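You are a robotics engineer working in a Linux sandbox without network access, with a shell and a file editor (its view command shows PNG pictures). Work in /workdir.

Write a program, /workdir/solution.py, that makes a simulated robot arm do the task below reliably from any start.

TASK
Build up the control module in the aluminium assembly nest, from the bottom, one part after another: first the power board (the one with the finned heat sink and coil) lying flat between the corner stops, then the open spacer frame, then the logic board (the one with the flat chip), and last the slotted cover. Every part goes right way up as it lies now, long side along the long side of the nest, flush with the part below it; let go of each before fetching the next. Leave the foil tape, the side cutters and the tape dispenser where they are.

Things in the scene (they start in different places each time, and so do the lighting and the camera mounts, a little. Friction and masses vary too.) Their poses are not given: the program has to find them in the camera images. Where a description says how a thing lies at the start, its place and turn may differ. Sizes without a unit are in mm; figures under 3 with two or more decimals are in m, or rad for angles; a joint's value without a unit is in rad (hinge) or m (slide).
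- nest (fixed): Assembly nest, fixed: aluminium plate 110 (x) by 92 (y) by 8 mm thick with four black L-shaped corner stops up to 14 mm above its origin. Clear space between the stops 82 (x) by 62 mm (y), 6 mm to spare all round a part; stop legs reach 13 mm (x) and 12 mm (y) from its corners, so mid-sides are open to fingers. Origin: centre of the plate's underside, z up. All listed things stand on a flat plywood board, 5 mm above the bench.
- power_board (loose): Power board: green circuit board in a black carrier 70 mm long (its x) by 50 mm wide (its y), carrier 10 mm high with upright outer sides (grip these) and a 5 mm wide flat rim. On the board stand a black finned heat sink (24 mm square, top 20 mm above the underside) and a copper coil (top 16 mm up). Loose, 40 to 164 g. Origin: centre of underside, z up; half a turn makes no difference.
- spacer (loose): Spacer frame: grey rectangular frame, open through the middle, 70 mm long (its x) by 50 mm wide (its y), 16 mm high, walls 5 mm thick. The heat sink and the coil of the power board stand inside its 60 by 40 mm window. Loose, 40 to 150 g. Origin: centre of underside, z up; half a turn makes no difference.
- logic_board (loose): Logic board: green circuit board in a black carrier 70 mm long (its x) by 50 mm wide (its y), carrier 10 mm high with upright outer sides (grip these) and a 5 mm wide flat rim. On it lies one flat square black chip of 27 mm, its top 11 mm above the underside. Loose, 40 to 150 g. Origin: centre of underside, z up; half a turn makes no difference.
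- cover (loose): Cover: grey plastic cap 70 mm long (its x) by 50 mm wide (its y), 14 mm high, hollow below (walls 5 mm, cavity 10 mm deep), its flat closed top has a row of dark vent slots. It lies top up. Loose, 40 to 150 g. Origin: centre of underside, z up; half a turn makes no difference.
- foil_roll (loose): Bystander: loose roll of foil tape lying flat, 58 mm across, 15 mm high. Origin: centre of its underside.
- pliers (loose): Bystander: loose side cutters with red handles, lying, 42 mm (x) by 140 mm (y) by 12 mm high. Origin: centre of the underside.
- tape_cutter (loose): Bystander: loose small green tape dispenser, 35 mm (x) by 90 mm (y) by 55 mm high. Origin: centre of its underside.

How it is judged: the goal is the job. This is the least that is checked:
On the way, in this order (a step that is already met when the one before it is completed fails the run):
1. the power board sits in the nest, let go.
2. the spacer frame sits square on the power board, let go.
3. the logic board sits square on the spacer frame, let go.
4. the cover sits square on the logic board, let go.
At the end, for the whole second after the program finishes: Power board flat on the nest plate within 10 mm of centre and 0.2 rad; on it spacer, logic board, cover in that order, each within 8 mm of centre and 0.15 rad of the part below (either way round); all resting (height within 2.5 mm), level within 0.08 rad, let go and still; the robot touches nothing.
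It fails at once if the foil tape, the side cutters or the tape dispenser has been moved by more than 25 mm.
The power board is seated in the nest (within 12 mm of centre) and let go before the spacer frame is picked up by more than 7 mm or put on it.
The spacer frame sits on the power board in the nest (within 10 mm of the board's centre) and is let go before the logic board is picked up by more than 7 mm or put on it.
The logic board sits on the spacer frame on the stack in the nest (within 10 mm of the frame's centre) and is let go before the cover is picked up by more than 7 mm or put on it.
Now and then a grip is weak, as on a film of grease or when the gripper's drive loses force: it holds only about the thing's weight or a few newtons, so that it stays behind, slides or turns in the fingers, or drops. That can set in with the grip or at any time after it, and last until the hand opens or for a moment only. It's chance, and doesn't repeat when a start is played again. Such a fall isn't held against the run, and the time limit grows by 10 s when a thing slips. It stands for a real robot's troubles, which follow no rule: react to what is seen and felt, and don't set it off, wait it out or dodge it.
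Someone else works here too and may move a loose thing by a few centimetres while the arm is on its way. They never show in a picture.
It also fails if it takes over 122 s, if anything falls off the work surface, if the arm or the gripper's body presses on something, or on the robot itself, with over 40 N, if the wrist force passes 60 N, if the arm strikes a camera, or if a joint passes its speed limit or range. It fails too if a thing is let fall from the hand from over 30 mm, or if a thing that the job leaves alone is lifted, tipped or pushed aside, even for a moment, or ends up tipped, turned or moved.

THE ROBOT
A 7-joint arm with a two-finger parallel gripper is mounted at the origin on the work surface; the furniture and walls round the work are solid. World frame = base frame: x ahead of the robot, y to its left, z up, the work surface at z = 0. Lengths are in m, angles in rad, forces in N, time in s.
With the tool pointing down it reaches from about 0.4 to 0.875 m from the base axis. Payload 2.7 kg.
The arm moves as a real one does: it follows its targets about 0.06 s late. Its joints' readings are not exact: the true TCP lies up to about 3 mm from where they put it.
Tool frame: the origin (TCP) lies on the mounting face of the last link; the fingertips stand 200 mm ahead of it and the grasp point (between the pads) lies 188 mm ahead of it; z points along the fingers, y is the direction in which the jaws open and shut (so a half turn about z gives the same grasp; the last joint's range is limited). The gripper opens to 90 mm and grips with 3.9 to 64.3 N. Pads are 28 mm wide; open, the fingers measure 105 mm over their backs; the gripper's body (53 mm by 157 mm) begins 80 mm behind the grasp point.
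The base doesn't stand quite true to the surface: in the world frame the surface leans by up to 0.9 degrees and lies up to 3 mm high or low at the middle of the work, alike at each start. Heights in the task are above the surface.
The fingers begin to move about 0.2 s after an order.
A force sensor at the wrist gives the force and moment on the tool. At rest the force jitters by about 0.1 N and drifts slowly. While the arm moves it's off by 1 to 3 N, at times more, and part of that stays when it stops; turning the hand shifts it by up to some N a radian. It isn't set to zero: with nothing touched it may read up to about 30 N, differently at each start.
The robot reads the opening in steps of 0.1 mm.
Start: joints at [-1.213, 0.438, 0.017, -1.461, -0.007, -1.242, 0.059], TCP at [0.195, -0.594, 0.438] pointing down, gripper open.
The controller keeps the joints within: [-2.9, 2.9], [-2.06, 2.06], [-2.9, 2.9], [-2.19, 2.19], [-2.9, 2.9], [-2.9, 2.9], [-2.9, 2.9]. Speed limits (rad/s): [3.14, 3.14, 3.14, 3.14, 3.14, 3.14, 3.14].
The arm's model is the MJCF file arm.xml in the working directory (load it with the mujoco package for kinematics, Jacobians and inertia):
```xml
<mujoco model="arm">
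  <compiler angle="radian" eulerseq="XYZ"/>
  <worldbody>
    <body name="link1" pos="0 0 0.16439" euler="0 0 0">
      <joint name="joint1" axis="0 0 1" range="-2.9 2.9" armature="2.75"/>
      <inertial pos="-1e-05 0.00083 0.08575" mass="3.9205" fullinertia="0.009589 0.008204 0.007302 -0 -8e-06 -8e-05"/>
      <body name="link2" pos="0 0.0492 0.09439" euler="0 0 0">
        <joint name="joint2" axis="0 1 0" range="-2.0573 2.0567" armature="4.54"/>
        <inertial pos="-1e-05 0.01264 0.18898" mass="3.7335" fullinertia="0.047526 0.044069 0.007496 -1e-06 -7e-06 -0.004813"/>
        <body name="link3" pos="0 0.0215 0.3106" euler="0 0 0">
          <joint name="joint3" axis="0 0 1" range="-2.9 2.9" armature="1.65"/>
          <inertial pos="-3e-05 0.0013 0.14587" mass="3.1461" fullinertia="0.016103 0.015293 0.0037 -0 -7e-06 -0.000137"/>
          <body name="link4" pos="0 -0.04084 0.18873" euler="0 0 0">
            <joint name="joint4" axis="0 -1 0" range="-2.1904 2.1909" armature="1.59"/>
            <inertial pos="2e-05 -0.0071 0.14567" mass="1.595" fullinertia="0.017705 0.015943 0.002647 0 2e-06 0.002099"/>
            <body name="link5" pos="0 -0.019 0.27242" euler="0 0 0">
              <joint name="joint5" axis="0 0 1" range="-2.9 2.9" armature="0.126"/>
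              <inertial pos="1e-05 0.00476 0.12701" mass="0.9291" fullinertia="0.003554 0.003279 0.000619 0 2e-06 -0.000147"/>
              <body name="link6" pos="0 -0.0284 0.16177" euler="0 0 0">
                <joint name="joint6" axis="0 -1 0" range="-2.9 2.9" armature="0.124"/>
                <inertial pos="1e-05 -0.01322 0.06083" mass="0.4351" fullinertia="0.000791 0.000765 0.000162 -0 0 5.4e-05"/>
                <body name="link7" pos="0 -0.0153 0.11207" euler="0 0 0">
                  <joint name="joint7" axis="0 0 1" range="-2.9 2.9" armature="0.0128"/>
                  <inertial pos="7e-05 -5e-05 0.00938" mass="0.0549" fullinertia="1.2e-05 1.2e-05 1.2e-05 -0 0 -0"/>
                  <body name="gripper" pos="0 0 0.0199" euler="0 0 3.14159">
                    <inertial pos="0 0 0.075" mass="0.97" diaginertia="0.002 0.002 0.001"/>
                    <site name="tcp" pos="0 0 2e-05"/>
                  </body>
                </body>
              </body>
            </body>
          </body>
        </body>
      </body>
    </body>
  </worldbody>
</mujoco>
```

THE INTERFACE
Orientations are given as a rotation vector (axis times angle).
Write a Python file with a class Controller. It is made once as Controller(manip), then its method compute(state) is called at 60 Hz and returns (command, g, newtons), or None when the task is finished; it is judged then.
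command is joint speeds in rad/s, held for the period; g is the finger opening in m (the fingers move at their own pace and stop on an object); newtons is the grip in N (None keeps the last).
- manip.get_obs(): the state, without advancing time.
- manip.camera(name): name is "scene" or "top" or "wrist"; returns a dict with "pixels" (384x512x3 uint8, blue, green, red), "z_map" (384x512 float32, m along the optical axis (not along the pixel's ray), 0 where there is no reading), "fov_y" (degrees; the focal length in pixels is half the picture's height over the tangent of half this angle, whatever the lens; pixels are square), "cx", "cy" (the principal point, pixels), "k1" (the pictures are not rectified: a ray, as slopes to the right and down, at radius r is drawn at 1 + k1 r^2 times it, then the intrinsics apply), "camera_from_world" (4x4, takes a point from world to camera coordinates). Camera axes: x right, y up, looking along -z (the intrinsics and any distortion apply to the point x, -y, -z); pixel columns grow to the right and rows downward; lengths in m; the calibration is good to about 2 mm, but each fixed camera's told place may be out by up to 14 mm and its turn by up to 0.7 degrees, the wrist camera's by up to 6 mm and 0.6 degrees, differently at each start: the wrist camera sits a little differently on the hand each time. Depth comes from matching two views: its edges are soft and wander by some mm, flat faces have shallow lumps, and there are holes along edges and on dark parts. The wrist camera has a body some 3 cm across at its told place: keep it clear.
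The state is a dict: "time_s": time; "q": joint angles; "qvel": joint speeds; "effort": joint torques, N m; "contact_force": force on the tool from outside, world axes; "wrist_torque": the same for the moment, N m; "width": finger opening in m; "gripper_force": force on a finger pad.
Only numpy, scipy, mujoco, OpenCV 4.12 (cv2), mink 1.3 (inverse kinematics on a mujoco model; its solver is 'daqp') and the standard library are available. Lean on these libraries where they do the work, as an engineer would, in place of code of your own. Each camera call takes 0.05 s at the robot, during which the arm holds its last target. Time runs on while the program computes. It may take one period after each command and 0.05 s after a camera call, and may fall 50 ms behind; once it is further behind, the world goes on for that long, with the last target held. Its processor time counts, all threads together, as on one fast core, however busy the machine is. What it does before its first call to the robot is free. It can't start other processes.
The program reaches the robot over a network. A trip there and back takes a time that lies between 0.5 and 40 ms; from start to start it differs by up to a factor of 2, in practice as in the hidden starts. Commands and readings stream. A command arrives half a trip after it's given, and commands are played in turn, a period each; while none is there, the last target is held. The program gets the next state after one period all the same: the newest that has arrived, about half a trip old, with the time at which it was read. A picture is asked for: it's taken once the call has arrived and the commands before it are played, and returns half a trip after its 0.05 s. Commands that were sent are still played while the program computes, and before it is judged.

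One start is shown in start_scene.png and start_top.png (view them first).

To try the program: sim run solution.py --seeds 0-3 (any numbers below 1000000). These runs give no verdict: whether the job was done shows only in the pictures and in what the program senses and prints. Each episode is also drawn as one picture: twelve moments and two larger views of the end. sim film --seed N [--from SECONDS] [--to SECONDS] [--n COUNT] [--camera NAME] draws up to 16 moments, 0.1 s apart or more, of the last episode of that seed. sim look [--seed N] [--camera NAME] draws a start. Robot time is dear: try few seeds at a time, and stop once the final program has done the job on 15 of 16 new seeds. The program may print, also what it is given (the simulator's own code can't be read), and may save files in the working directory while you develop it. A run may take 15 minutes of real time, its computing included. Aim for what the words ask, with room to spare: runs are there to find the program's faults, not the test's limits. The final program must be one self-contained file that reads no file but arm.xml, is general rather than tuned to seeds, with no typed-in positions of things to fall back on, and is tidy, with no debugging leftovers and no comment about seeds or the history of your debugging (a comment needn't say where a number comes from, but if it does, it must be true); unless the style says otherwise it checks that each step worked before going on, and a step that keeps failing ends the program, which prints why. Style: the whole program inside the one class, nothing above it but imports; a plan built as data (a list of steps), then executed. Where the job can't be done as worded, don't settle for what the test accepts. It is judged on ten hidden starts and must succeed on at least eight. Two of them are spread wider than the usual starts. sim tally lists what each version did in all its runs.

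View /workdir/start_scene.png

View /workdir/start_top.png

```bash
cd /workdir; ls -la; sim --help; sim run --help; nproc; python -V; python -c "import matplotlib; print(matplotlib.__version__)"
```

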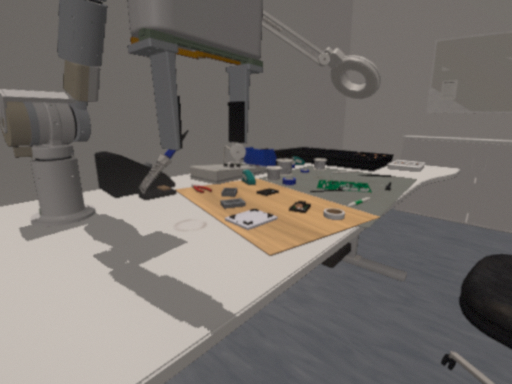

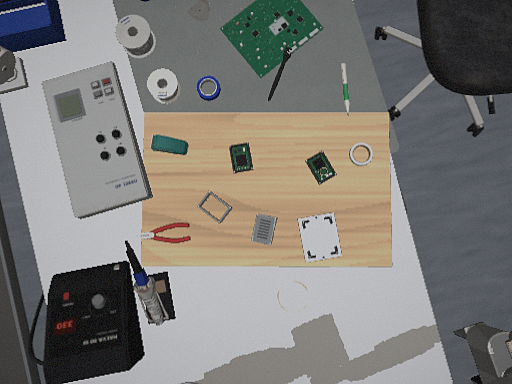

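```text
total 600
drwxr-xr-x  3 agent agent   4096 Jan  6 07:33 .
drwxr-xr-x 23 root  root    4096 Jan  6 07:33 ..
-rw-r--r--  1 agent agent   2393 Jan  1  1970 arm.xml
drwxr-xr-x  2 agent agent   4096 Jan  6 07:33 pics
-rw-r--r--  1 agent agent 252071 Jan  1  1970 start_scene.png
-rw-r--r--  1 agent agent 343202 Jan  1  1970 start_top.png
usage: sim [-h] {run,look,film,tally} ...

positional arguments:
  {run,look,film,tally}

options:
  -h, --help            show this help message and exit
usage: sim run [-h] [--seeds SEEDS] [--film] program

positional arguments:
  program

options:
  -h, --help     show this help message and exit
  --seeds SEEDS
  --film
4
Python 3.13.15
Traceback (most recent call last):
  File "<string>", line 1, in <module>
    import matplotlib; print(matplotlib.__version__)
    ^^^^^^^^^^^^^^^^^
ModuleNotFoundError: No module named 'matplotlib'
```

```bash
cd /workdir; ls pics; sim look --help; sim film --help; sim tally; for s in 1 2 3 4 5 6; do sim look --seed $s --camera top; done; sim look --seed 1 --camera wrist; ls pics; cat arm.xml | head -5
```

```text
usage: sim look [-h] [--seed SEED] [--camera CAMERA]

options:
  -h, --help       show this help message and exit
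  --seed SEED
  --camera CAMERA
usage: sim film [-h] [--seed SEED] [--from START] [--to STOP] [--n N]
                [--camera CAMERA]

options:
  -h, --help       show this help message and exit
  --seed SEED
  --from START
  --to STOP
  --n N
  --camera CAMERA
no runs yet
picture: /workdir/pics/look_1.png
picture: /workdir/pics/look_2.png
picture: /workdir/pics/look_3.png
picture: /workdir/pics/look_4.png
picture: /workdir/pics/look_5.png
picture: /workdir/pics/look_6.png
picture: /workdir/pics/look_7.png
look_1.png
look_2.png
look_3.png
look_4.png
look_5.png
look_6.png
look_7.png
<mujoco model="arm">
  <compiler angle="radian" eulerseq="XYZ"/>
  <worldbody>
    <body name="link1" pos="0 0 0.16439" euler="0 0 0">
      <joint name="joint1" axis="0 0 1" range="-2.9 2.9" armature="2.75"/>
```

```bash
cd /workdir; python -c "
import cv2,numpy as np
I=[cv2.imread(f'pics/look_{i}.png') for i in range(1,7)]
print([i.shape for i in I])
cv2.imwrite('/tmp/m.png',np.vstack([np.hstack(I[:3]),np.hstack(I[3:])]))"
```

View /tmp/m.png

View /workdir/pics/look_7.png

```text
[(384, 512, 3), (384, 512, 3), (384, 512, 3), (384, 512, 3), (384, 512, 3), (384, 512, 3)]
```

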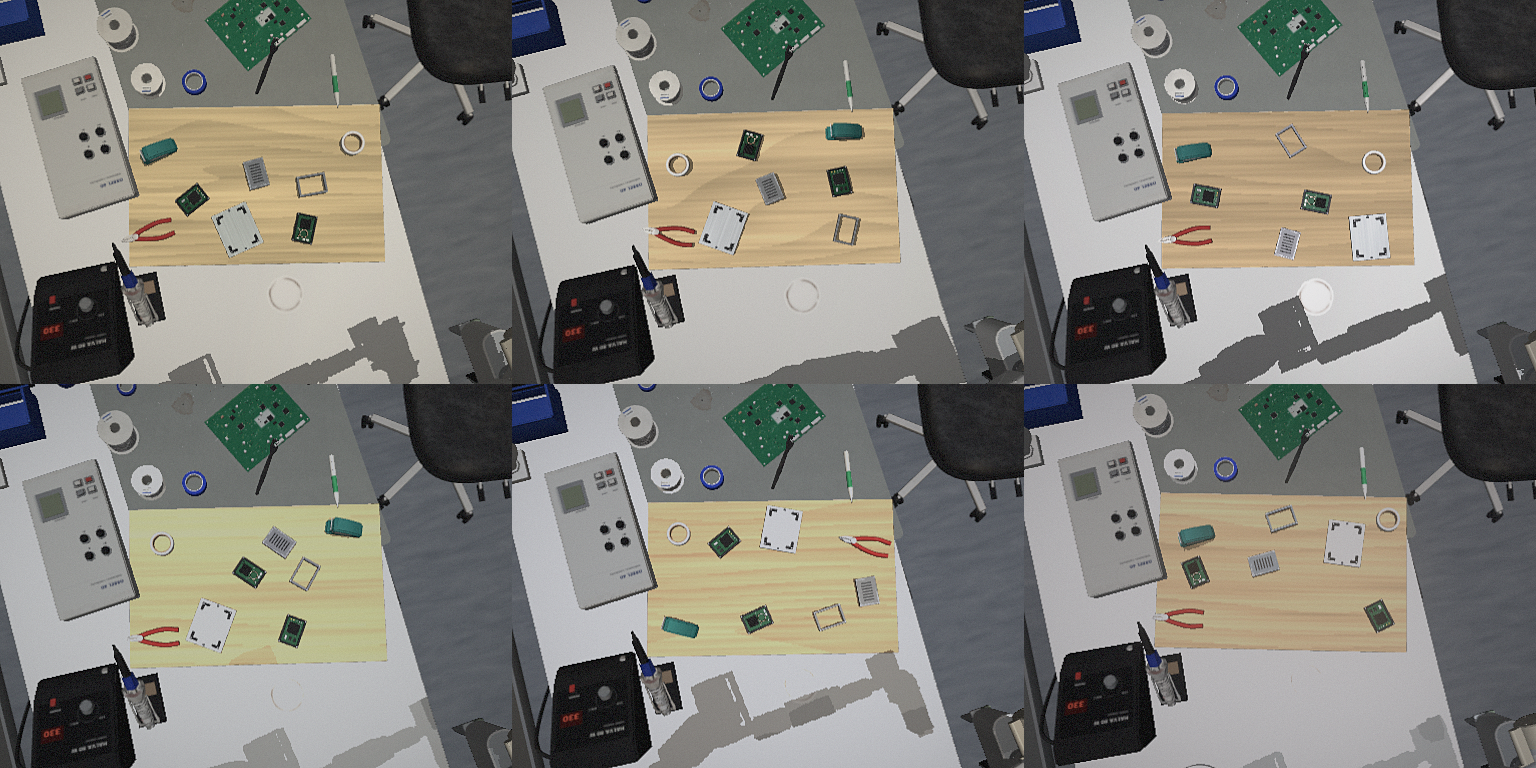

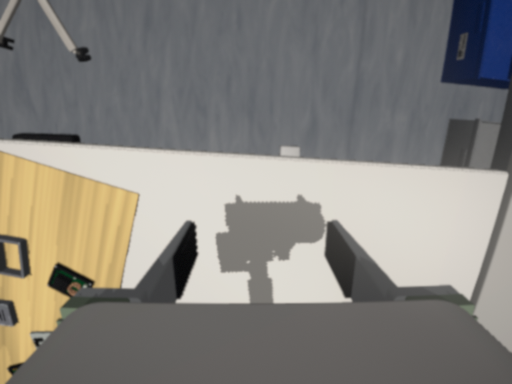

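```bash
cd /workdir; mkdir -p dev; cat > dev/grab.py <<'E'
import numpy as np, pickle, time
class Controller:
    def __init__(s, m):
        s.m=m
    def compute(s, st):
        d={n:s.m.camera(n) for n in ('top','scene','wrist')}
        d['st']=st
        pickle.dump(d,open('dev/grab_%d.pkl'%(time.time()*1000%1e8),'wb'))
        print(st)
        for n in ('top','scene','wrist'):
            print(n,{k:v for k,v in d[n].items() if k not in('pixels','z_map')}); print(np.linalg.inv(d[n]['camera_from_world']).round(4))
        return None
E
time sim run dev/grab.py --seeds 0-1; ls dev pics
```

```text
seed 0: ran (1.45 s)
  peaks (forces smoothed over 0.04 s; joint_speed as a share of its limit): {'wrist_N': 0.02, 'joint_speed': 0.0}
  printed:
    {'time_s': 0.0, 'q': array([-1.21291449,  0.43924556,  0.01661218, -1.46224638, -0.00727081,
           -1.24186058,  0.05854619]), 'qvel': array([-8.34705057e-04, -2.04532990e-04, -7.56859742e-04,  9.60028684e-05,
            2.21923322e-04,  5.28101015e-04, -8.69718278e-06]), 'effort': array([-2.39767475e-01, -3.66836041e+01, -1.14304236e+00,  1.14072523e+01,
           -5.53772704e-01, -9.54299109e-03,  1.12596111e-02]), 'contact_force': array([ 2.67563101,  4.9356616 , -8.25403451]), 'wrist_torque': array([ 0.16273336, -0.01214944,  0.04359045]), 'gripper_force': 0.0, 'width': 0.089655}
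    top {'fov_y': 38.67611236897752, 'cx': 257.5223442908325, 'cy': 189.92349290336358, 'k1': 0.01294784270239376, 'camera_from_world': array([[-3.02144788e-03, -9.99995435e-01,  3.96028736e-05,
            -1.65514995e-01],
           [ 9.95068223e-01, -3.00263396e-03,  9.91474466e-02,
            -5.72029755e-01],
           [-9.91468751e-02,  3.38976404e-04,  9.95072752e-01,
            -1.30455923e+00],
           [ 0.00000000e+00,  0.00000000e+00,  0.00000000e+00,
             1.00000000e+00]])}
    [[-3.0000e-03  9.9510e-01 -9.9100e-02  4.3940e-01]
     [-1.0000e+00 -3.0000e-03  3.0000e-04 -1.6680e-01]
     [ 0.0000e+00  9.9100e-02  9.9510e-01  1.3549e+00]
     [ 0.0000e+00  0.0000e+00  0.0000e+00  1.0000e+00]]
    scene {'fov_y': 73.13649986937885, 'cx': 254.7593886044036, 'cy': 191.01662997409107, 'k1': -0.04866414628668721, 'camera_from_world': array([[ 0.81617108, -0.57700013, -0.03058785, -0.55856172],
           [ 0.16539498,  0.18257439,  0.96918063, -0.10122116],
           [-0.55363279, -0.79607628,  0.24444486, -0.71132641],
           [ 0.        ,  0.        ,  0.        ,  1.        ]])}
    [[ 0.8162  0.1654 -0.5536  0.0788]
     [-0.577   0.1826 -0.7961 -0.8701]
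     [-0.0306  0.9692  0.2444  0.2549]
     [ 0.      0.      0.      1.    ]]
    wrist {'fov_y': 68.73944997733884, 'cx': 254.21084399727562, 'cy': 190.8439217215838, 'k1': -0.066756800539191, 'camera_from_world': array([[-9.50234732e-01, -3.11534000e-01, -7.21706424e-04,
             7.99000641e-03],
           [ 2.99333380e-01, -9.12373758e-01, -2.79237629e-01,
            -5.63282894e-01],
           [ 8.63335497e-02, -2.65557324e-01,  9.60221759e-01,
            -5.97983453e-01],
           [ 0.00000000e+00,  0.00000000e+00,  0.00000000e+00,
             1.00000000e+00]])}
    [[-9.502e-01  2.993e-01  8.630e-02  2.278e-01]
     [-3.115e-01 -9.124e-01 -2.656e-01 -6.702e-01]
     [-7.000e-04 -2.792e-01  9.602e-01  4.169e-01]
     [ 0.000e+00  0.000e+00  0.000e+00  1.000e+00]]
seed 1: ran (1.45 s)
  peaks (forces smoothed over 0.04 s; joint_speed as a share of its limit): {'wrist_N': 0.02, 'joint_speed': 0.0}
  printed:
    {'time_s': 0.0, 'q': array([-1.21288482,  0.43927275,  0.01657081, -1.46227591, -0.00726243,
           -1.24178211,  0.05848755]), 'qvel': array([-7.33581290e-04,  5.22851732e-05,  5.62496211e-04,  6.94246119e-04,
            3.08728645e-04,  3.18971281e-06,  1.89422710e-04]), 'effort': array([-2.38122950e-01, -3.66713673e+01, -1.13715967e+00,  1.14218189e+01,
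           -5.42872289e-01, -4.84319009e-03,  1.10680152e-02]), 'contact_force': array([ 0.67784012, -4.85282795, -2.1323946 ]), 'wrist_torque': array([ 0.01413682, -0.01073554,  0.01172316]), 'gripper_force': 0.0, 'width': 0.089655}
    top {'fov_y': 38.67611236897752, 'cx': 257.5223442908325, 'cy': 189.92349290336358, 'k1': 0.01294784270239376, 'camera_from_world': array([[-1.89837618e-02, -9.99819117e-01, -1.16192157e-03,
            -1.64705804e-01],
           [ 9.96977149e-01, -1.90173465e-02,  7.53319655e-02,
            -5.32598735e-01],
           [-7.53404359e-02,  2.71674840e-04,  9.97157834e-01,
            -1.30771204e+00],
           [ 0.00000000e+00,  0.00000000e+00,  0.00000000e+00,
             1.00000000e+00]])}
    [[-1.9000e-02  9.9700e-01 -7.5300e-02  4.2930e-01]
     [-9.9980e-01 -1.9000e-02  3.0000e-04 -1.7440e-01]
     [-1.2000e-03  7.5300e-02  9.9720e-01  1.3439e+00]
     [ 0.0000e+00  0.0000e+00  0.0000e+00  1.0000e+00]]
    scene {'fov_y': 73.13649986937885, 'cx': 254.7593886044036, 'cy': 191.01662997409107, 'k1': -0.04866414628668721, 'camera_from_world': array([[ 0.81499825, -0.57945866,  0.00234767, -0.57301549],
           [ 0.14275344,  0.20470347,  0.96835838, -0.08236889],
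           [-0.56160422, -0.78887525,  0.24955268, -0.67713587],
           [ 0.        ,  0.        ,  0.        ,  1.        ]])}
    [[ 0.815   0.1428 -0.5616  0.0985]
     [-0.5795  0.2047 -0.7889 -0.8494]
     [ 0.0023  0.9684  0.2496  0.2501]
     [ 0.      0.      0.      1.    ]]
    wrist {'fov_y': 68.73944997733884, 'cx': 254.21084399727562, 'cy': 190.8439217215838, 'k1': -0.066756800539191, 'camera_from_world': array([[-9.50234732e-01, -3.11534000e-01, -7.21706424e-04,
             7.99180665e-03],
           [ 2.99333380e-01, -9.12373758e-01, -2.79237629e-01,
            -5.63284735e-01],
           [ 8.63335497e-02, -2.65557324e-01,  9.60221759e-01,
            -5.97977040e-01],
           [ 0.00000000e+00,  0.00000000e+00,  0.00000000e+00,
             1.00000000e+00]])}
    [[-9.502e-01  2.993e-01  8.630e-02  2.278e-01]
     [-3.115e-01 -9.124e-01 -2.656e-01 -6.702e-01]
     [-7.000e-04 -2.792e-01  9.602e-01  4.169e-01]
     [ 0.000e+00  0.000e+00  0.000e+00  1.000e+00]]
2 run
dev:
grab.py
grab_20858879.pkl
grab_20859452.pkl

pics:
look_1.png
look_2.png
look_3.png
look_4.png
look_5.png
look_6.png
look_7.png

real	0m2.835s
user	0m0.019s
sys	0m0.008s
```

```bash
cd /workdir; cat > dev/u.py <<'E'
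import numpy as np, cv2, pickle, glob, mujoco
np.set_printoptions(precision=4,suppress=True,linewidth=160)
M=mujoco.MjModel.from_xml_path('/workdir/arm.xml');D=mujoco.MjData(M)
def fk(q):
    D.qpos[:]=q;mujoco.mj_kinematics(M,D);T=np.eye(4);T[:3,:3]=D.site_xmat[0].reshape(3,3);T[:3,3]=D.site_xpos[0];return T
def cloud(c):
    h,w=c['z_map'].shape;f=h/2/np.tan(np.radians(c['fov_y'])/2)
    u,v=np.meshgrid(np.arange(w),np.arange(h));xd=(u-c['cx'])/f;yd=(v-c['cy'])/f;x,y=xd.copy(),yd.copy()
    for i in range(10):
        s=1+c['k1']*(x*x+y*y);x,y=xd/s,yd/s
    z=c['z_map'];P=np.stack([x*z,-y*z,-z],-1);T=np.linalg.inv(c['camera_from_world'])
    return P@T[:3,:3].T+T[:3,3]
def cm(z,a,b,valid=None):
    i=cv2.applyColorMap(np.clip((z-a)/(b-a)*255,0,255).astype(np.uint8),cv2.COLORMAP_TURBO)
    if valid is not None:i[~valid]=0
    return i
E
cd dev; python -c "
from u import *
d=pickle.load(open(sorted(glob.glob('grab_*pkl'))[0],'rb'))
T=fk(d['st']['q']);print(T);print(np.linalg.inv(T)@np.linalg.inv(d['wrist']['camera_from_world']))
P=cloud(d['top']);v=d['top']['z_map']>0
for p in [(115,147),(115,387),(263,144),(263,389)]:print(P[p])
a=np.hstack([d['top']['pixels'],cm(P[...,2],-.02,.04,v)])
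P=cloud(d['wrist']);v=d['wrist']['z_map']>0
b=np.hstack([d['wrist']['pixels'],cm(P[...,2],-.02,.04,v)])
cv2.imwrite('/tmp/m.png',cv2.resize(np.vstack([a,b]),None,fx=1.6,fy=1.6))
z=d['wrist']['z_map'];print(z[215:300:5,170:205:4])
P=cloud(d['top']);print(P[...,2].max())
P=cloud(d['scene']);cv2.imwrite('/tmp/n.png',cv2.resize(np.hstack([d['scene']['pixels'],cm(P[...,2],0,.6,d['scene']['z_map']>0)]),None,fx=1.6,fy=1.6))
for p in [(75,355),(55,330),(20,280),(95,360)]:print(P[p],d['scene']['z_map'][p])
"
```

View /tmp/m.png

View /tmp/n.png

```text
[[ 0.3115 -0.9502 -0.0004  0.1947]
 [-0.9502 -0.3115  0.0016 -0.5938]
 [-0.0017 -0.0001 -1.      0.4373]
 [ 0.      0.      0.      1.    ]]
[[ 0.      0.9607  0.2776  0.083 ]
 [ 1.     -0.0002  0.0006 -0.0077]
 [ 0.0006  0.2776 -0.9607  0.0203]
 [ 0.      0.      0.      1.    ]]
[0.723  0.0965 0.0002]
[ 0.8649 -0.6773 -0.7307]
[ 0.357   0.1074 -0.0104]
[ 0.3454 -0.4951 -0.0148]
[[0.4464 0.4443 0.4468 0.447  0.448  0.4484 0.4484 0.447  0.4471]
 [0.4494 0.4476 0.4501 0.4185 0.2067 0.     0.     0.4496 0.4496]
 [0.451  0.4508 0.4493 0.     0.1816 0.1837 0.1962 0.4447 0.4505]
 [0.4539 0.4523 0.2447 0.1733 0.1755 0.1769 0.1928 0.4444 0.4539]
 [0.4502 0.     0.1679 0.1682 0.     0.     0.     0.     0.4574]
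 [0.     0.1621 0.1634 0.     0.1651 0.     0.2011 0.     0.4588]
 [0.1592 0.1527 0.1556 0.     0.1635 0.     0.1869 0.     0.4615]
 [0.1482 0.1495 0.1507 0.1553 0.     0.1723 0.1845 0.43   0.4635]
 [0.1438 0.1451 0.1477 0.1537 0.1623 0.1765 0.1862 0.     0.4663]
 [0.1413 0.1434 0.1455 0.1553 0.1634 0.1731 0.2012 0.     0.4692]
 [0.141  0.     0.1478 0.     0.     0.1788 0.     0.4719 0.4701]
 [0.1388 0.     0.1468 0.1534 0.     0.1852 0.4457 0.4751 0.4739]
 [0.14   0.1462 0.     0.     0.     0.     0.4766 0.4774 0.4759]
 [0.1415 0.1466 0.1472 0.     0.1681 0.     0.4802 0.48   0.477 ]
 [0.1409 0.1467 0.147  0.1512 0.     0.4812 0.483  0.4834 0.4835]
 [0.1394 0.1456 0.1491 0.1541 0.     0.4873 0.4854 0.4865 0.4843]
 [0.1394 0.1462 0.1503 0.     0.4825 0.4893 0.4882 0.4876 0.4883]]
1.3439256414899519
[ 0.0985 -0.8494  0.2501] 0.0
[1.2904 0.136  0.6154] 1.3555462
[1.805  1.1571 1.1856] 2.3077662
[ 0.0985 -0.8494  0.2501] 0.0
```

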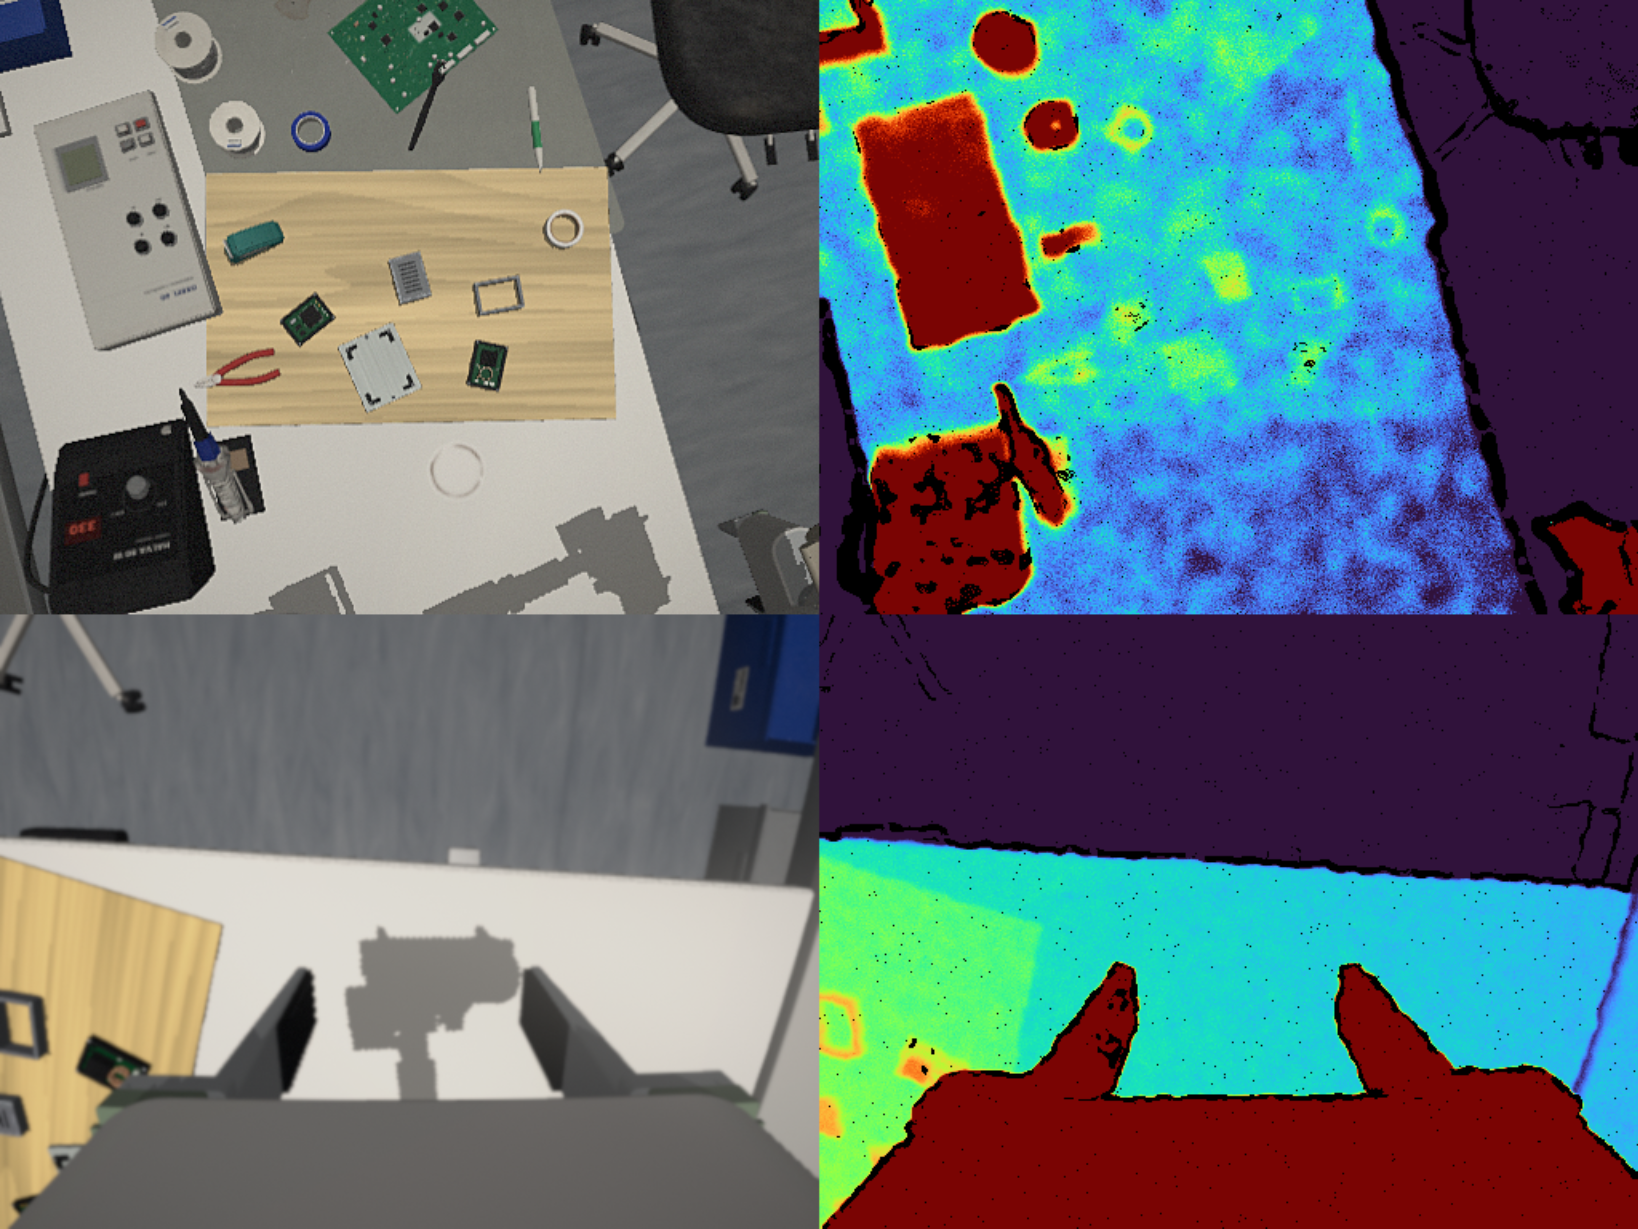

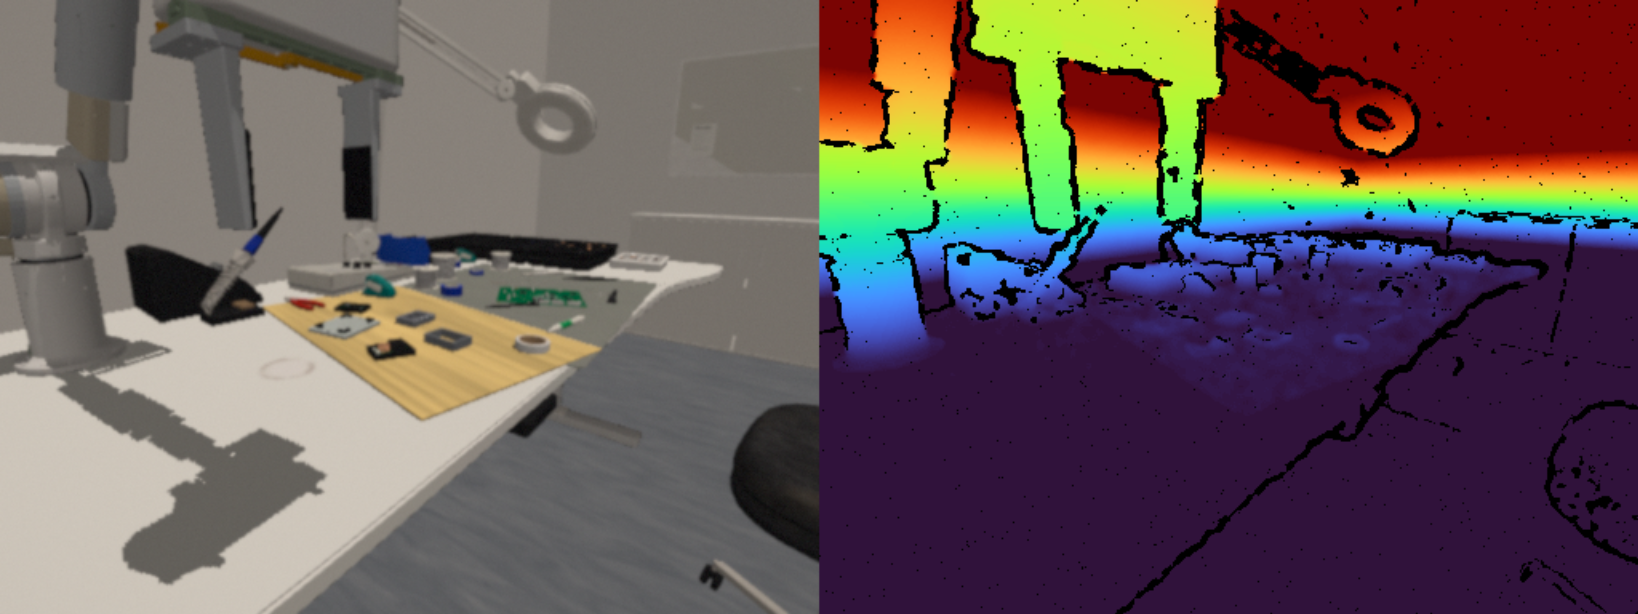

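```bash
cd /workdir; cat > dev/collect.py <<'E'
import numpy as np, pickle, time, cv2, mujoco, mink
from scipy.spatial.transform import Rotation as Ro
class Controller:
    def __init__(s, m):
        s.m=m; s.M=mujoco.MjModel.from_xml_path('arm.xml'); s.D=mujoco.MjData(s.M)
        s.cfg=mink.Configuration(s.M); s.task=mink.FrameTask('tcp','site',1.,.5); s.post=mink.PostureTask(s.M,[0,0,1e-2,0,1e-2,0,0])
        s.post.set_target(np.zeros(7)); s.lim=[mink.ConfigurationLimit(s.M)]
        s.gen=s.run(); s.g=.09; s.F=30; s.log=[]; s.pics=[]
    def fk(s,q):
        s.D.qpos[:]=q;mujoco.mj_kinematics(s.M,s.D);R=s.D.site_xmat[0].reshape(3,3)
        return np.r_[s.D.site_xpos[0]+.2*R[:,2],np.arctan2(R[1,0],R[0,0])]
    def step(s,p):
        R=Ro.from_euler('z',p[3]).as_matrix()@np.diag([1,-1,-1.])
        s.task.set_target(mink.SE3.from_rotation_and_translation(mink.SO3.from_matrix(R),p[:3]-.2*R[:,2]))
        v=mink.solve_ik(s.cfg,[s.task,s.post],1/60,'daqp',1e-6,limits=s.lim); v/=max(1,abs(v).max()/2.5)
        s.cfg.integrate_inplace(v,1/60); s.p=np.array(p); return v
    def move(s,p,v=.35):
        p=np.array(p);a=s.p.copy();T=max(.4,1.875*np.linalg.norm((p-a)[:3])/v,1.875*abs(p[3]-a[3])/2,np.sqrt(5.8*np.linalg.norm((p-a)[:3])/1.5));n=int(T*60)
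        for i in range(1,n+1):
            t=i/n; yield s.step(a+(p-a)*t**3*(10-15*t+6*t*t))
    def wait(s,t):
        for i in range(int(t*60)): yield s.step(s.p)
    def snap(s,tag):
        yield from s.wait(.3)
        c=s.m.camera('wrist'); s.pics.append((tag,c,s.st)); yield from s.wait(.05)
    def cloud(s,c,u,v,z0):
        f=192/np.tan(np.radians(c['fov_y'])/2);T=np.linalg.inv(c['camera_from_world'])
        d=T[:3,:3]@[(u-c['cx'])/f,-(v-c['cy'])/f,-1];return T[:3,3]+d*(z0-T[2,3])/d[2]
    def run(s):
        s.cfg.update(s.st['q']); s.p=s.fk(s.st['q'])
        top=s.m.camera('top'); s.pics.append(('top',top,s.st))
        hsv=cv2.cvtColor(cv2.GaussianBlur(top['pixels'],(3,3),0),cv2.COLOR_BGR2HSV)
        wood=((hsv[...,0]>8)&(hsv[...,0]<40)&(hsv[...,1]>55)&(hsv[...,2]>80)).astype(np.uint8)
        cs=cv2.findContours(wood,cv2.RETR_EXTERNAL,cv2.CHAIN_APPROX_SIMPLE)[0];c=max(cs,key=cv2.contourArea)
        B=np.zeros_like(wood);cv2.fillPoly(B,[cv2.convexHull(c)],1);B=cv2.erode(B,np.ones((3,3)))
        ctr=s.cloud(top,*cv2.minAreaRect(c)[0],0)
        obs=[]
        for c in cv2.findContours(B&(1-wood),cv2.RETR_EXTERNAL,cv2.CHAIN_APPROX_SIMPLE)[0]:
            r=cv2.minAreaRect(c);P=np.array([s.cloud(top,*b,.012) for b in cv2.boxPoints(r)]);e=[P[1]-P[0],P[2]-P[1]];e.sort(key=np.linalg.norm)
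            w,l=map(np.linalg.norm,e)
            if cv2.contourArea(c)>.85*r[1][0]*r[1][1] and w>.042 and l<.13 and l/w>1.12 and l/w<1.7:
                obs.append((P.mean(0),np.arctan2(e[1][1],e[1][0]),l,w));print(obs[-1])
        yield from s.move([ctr[0],ctr[1],.30,0]); yield from s.snap('survey')
        yield from s.move([ctr[0],ctr[1],.2,0]); yield from s.snap('survey2')
        obs.sort(key=lambda o:-o[2])
        for k,(p,y,l,w) in enumerate(obs):
            az=np.arctan2(p[1],p[0]);y=az+(y-az+np.pi/2)%np.pi-np.pi/2
            yield from s.move([p[0],p[1],.08,y]); yield from s.snap('h%d'%k)
            if k==0:
                y2=y-np.sign(y-az)*np.pi*.75
                yield from s.move([p[0],p[1],.08,y2]); yield from s.snap('n2')
                yield from s.move([p[0],p[1],.08,y]);
            yield from s.move([p[0],p[1],.035,y]); yield from s.snap('l%d'%k)
            if k==0 or k==1:
                yield from s.move([p[0],p[1],.022,y]); yield from s.wait(.3)
                f0=s.st['contact_force'][2]
                while s.st['contact_force'][2]-f0<3 and s.p[2]>-.005:
                    yield s.step(s.p-[0,0,.01/60,0])
                print('touch',s.st['time_s'],s.p,s.fk(s.st['q']))
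                yield from s.snap('t%d'%k);print(s.st['contact_force'][2]-f0,s.fk(s.st['q']))
                yield from s.move(s.p+[0,0,.003,0])
                if k==1:
                    z=s.p.copy();s.g=0.;yield from s.wait(1.5);yield from s.snap('g');yield from s.move(s.p+[0,0,.02,0]);yield from s.snap('held');yield from s.move(z);s.g=.09;yield from s.wait(1.2)
            yield from s.move([p[0],p[1],.08,y])
        pickle.dump((s.pics,s.log),open('dev/col_%d.pkl'%(time.time()*1000%1e8),'wb'))
    def compute(s,st):
        s.st=st
        try: v=next(s.gen)
        except StopIteration: return None
        s.log.append((st,s.p.copy(),s.cfg.q.copy(),s.g))
        return v,s.g,s.F
E
time sim run dev/collect.py --seeds 0-1; ls dev pics
```

```text
seed 0: ran (34.06 s, 0.07 s of it while the program computed)
  peaks (forces smoothed over 0.04 s; joint_speed as a share of its limit): {'wrist_N': 10.01, 'joint_speed': 0.63}
  printed:
    (array([ 0.43575757, -0.29204395,  0.012     ]), np.float64(-1.4094578305804466), np.float64(0.07007035908951338), np.float64(0.049077456082879584))
    (array([ 0.53422964, -0.30485223,  0.012     ]), np.float64(-1.2706678044893063), np.float64(0.07269446992779156), np.float64(0.05164414161077773))
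    (array([ 0.5319919 , -0.15237602,  0.012     ]), np.float64(-0.44063211059744817), np.float64(0.11270405752700573), np.float64(0.09447036070523733))
    (array([0.56760673, 0.02082053, 0.012     ]), np.float64(-0.2533932182305951), np.float64(0.06971850257743689), np.float64(0.051355756049001645))
    (array([ 0.66995388, -0.15409277,  0.012     ]), np.float64(-0.7217014001465067), np.float64(0.07316860459022333), np.float64(0.05260511652011741))
    touch 12.9 [ 0.5319919  -0.15237602  0.01116667 -0.44063211] [ 0.53273476 -0.1527694   0.01253955 -0.44075396]
    9.798517471873968 [ 0.53269108 -0.1527411   0.01245197 -0.44079377]
    touch 18.6583 [ 0.66995388 -0.15409277  0.004      -0.7217014 ] [ 0.67072395 -0.15407786  0.00545483 -0.72145839]
    6.683403618950945 [ 0.67077642 -0.154125    0.00549418 -0.72148855]
seed 1: ran (35.93 s, 0.05 s of it while the program computed)
  peaks (forces smoothed over 0.04 s; joint_speed as a share of its limit): {'wrist_N': 14.34, 'joint_speed': 0.78}
  printed:
    (array([ 0.43449265, -0.28583094,  0.012     ]), np.float64(-0.2352937248678819), np.float64(0.06847230109960062), np.float64(0.049712758964516546))
    (array([ 0.43544654, -0.12289396,  0.012     ]), np.float64(-2.738987312148879), np.float64(0.11059742671276526), np.float64(0.09270772796099705))
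    (array([ 0.51051175, -0.01371727,  0.012     ]), np.float64(-0.9188296841028627), np.float64(0.06912289571477905), np.float64(0.049087337304252805))
    (array([ 0.54153794, -0.30679758,  0.012     ]), np.float64(-1.4093647292122695), np.float64(0.07208901291230993), np.float64(0.05126698250268464))
    (array([ 0.57142888, -0.17135106,  0.012     ]), np.float64(-2.902426765658927), np.float64(0.07146945477211646), np.float64(0.05071288093404411))
    touch 13.1333 [ 0.43544654 -0.12289396  0.011       0.40260534] [ 0.43598003 -0.12390035  0.01222583  0.40158148]
    14.40417519389208 [ 0.43596935 -0.12393182  0.01218872  0.4015586 ]
    touch 19.925 [ 0.54153794 -0.30679758  0.00316667 -1.40936473] [ 0.5422368  -0.30723535  0.0045301  -1.409175  ]
    7.701131091873577 [ 0.54224924 -0.30728324  0.00454767 -1.40922089]
seed 0 drawn, picture: /workdir/pics/film_4_0.png
seed 1 drawn, picture: /workdir/pics/film_4_1.png
2 run
dev:
col_20964277.pkl
col_20965147.pkl
collect.py
grab.py
grab_20858879.pkl
grab_20859452.pkl
u.py

pics:
film_4_0.png
film_4_1.png
look_1.png
look_2.png
look_3.png
look_4.png
look_5.png
look_6.png
look_7.png

real	0m23.087s
user	0m0.019s
sys	0m0.011s
```

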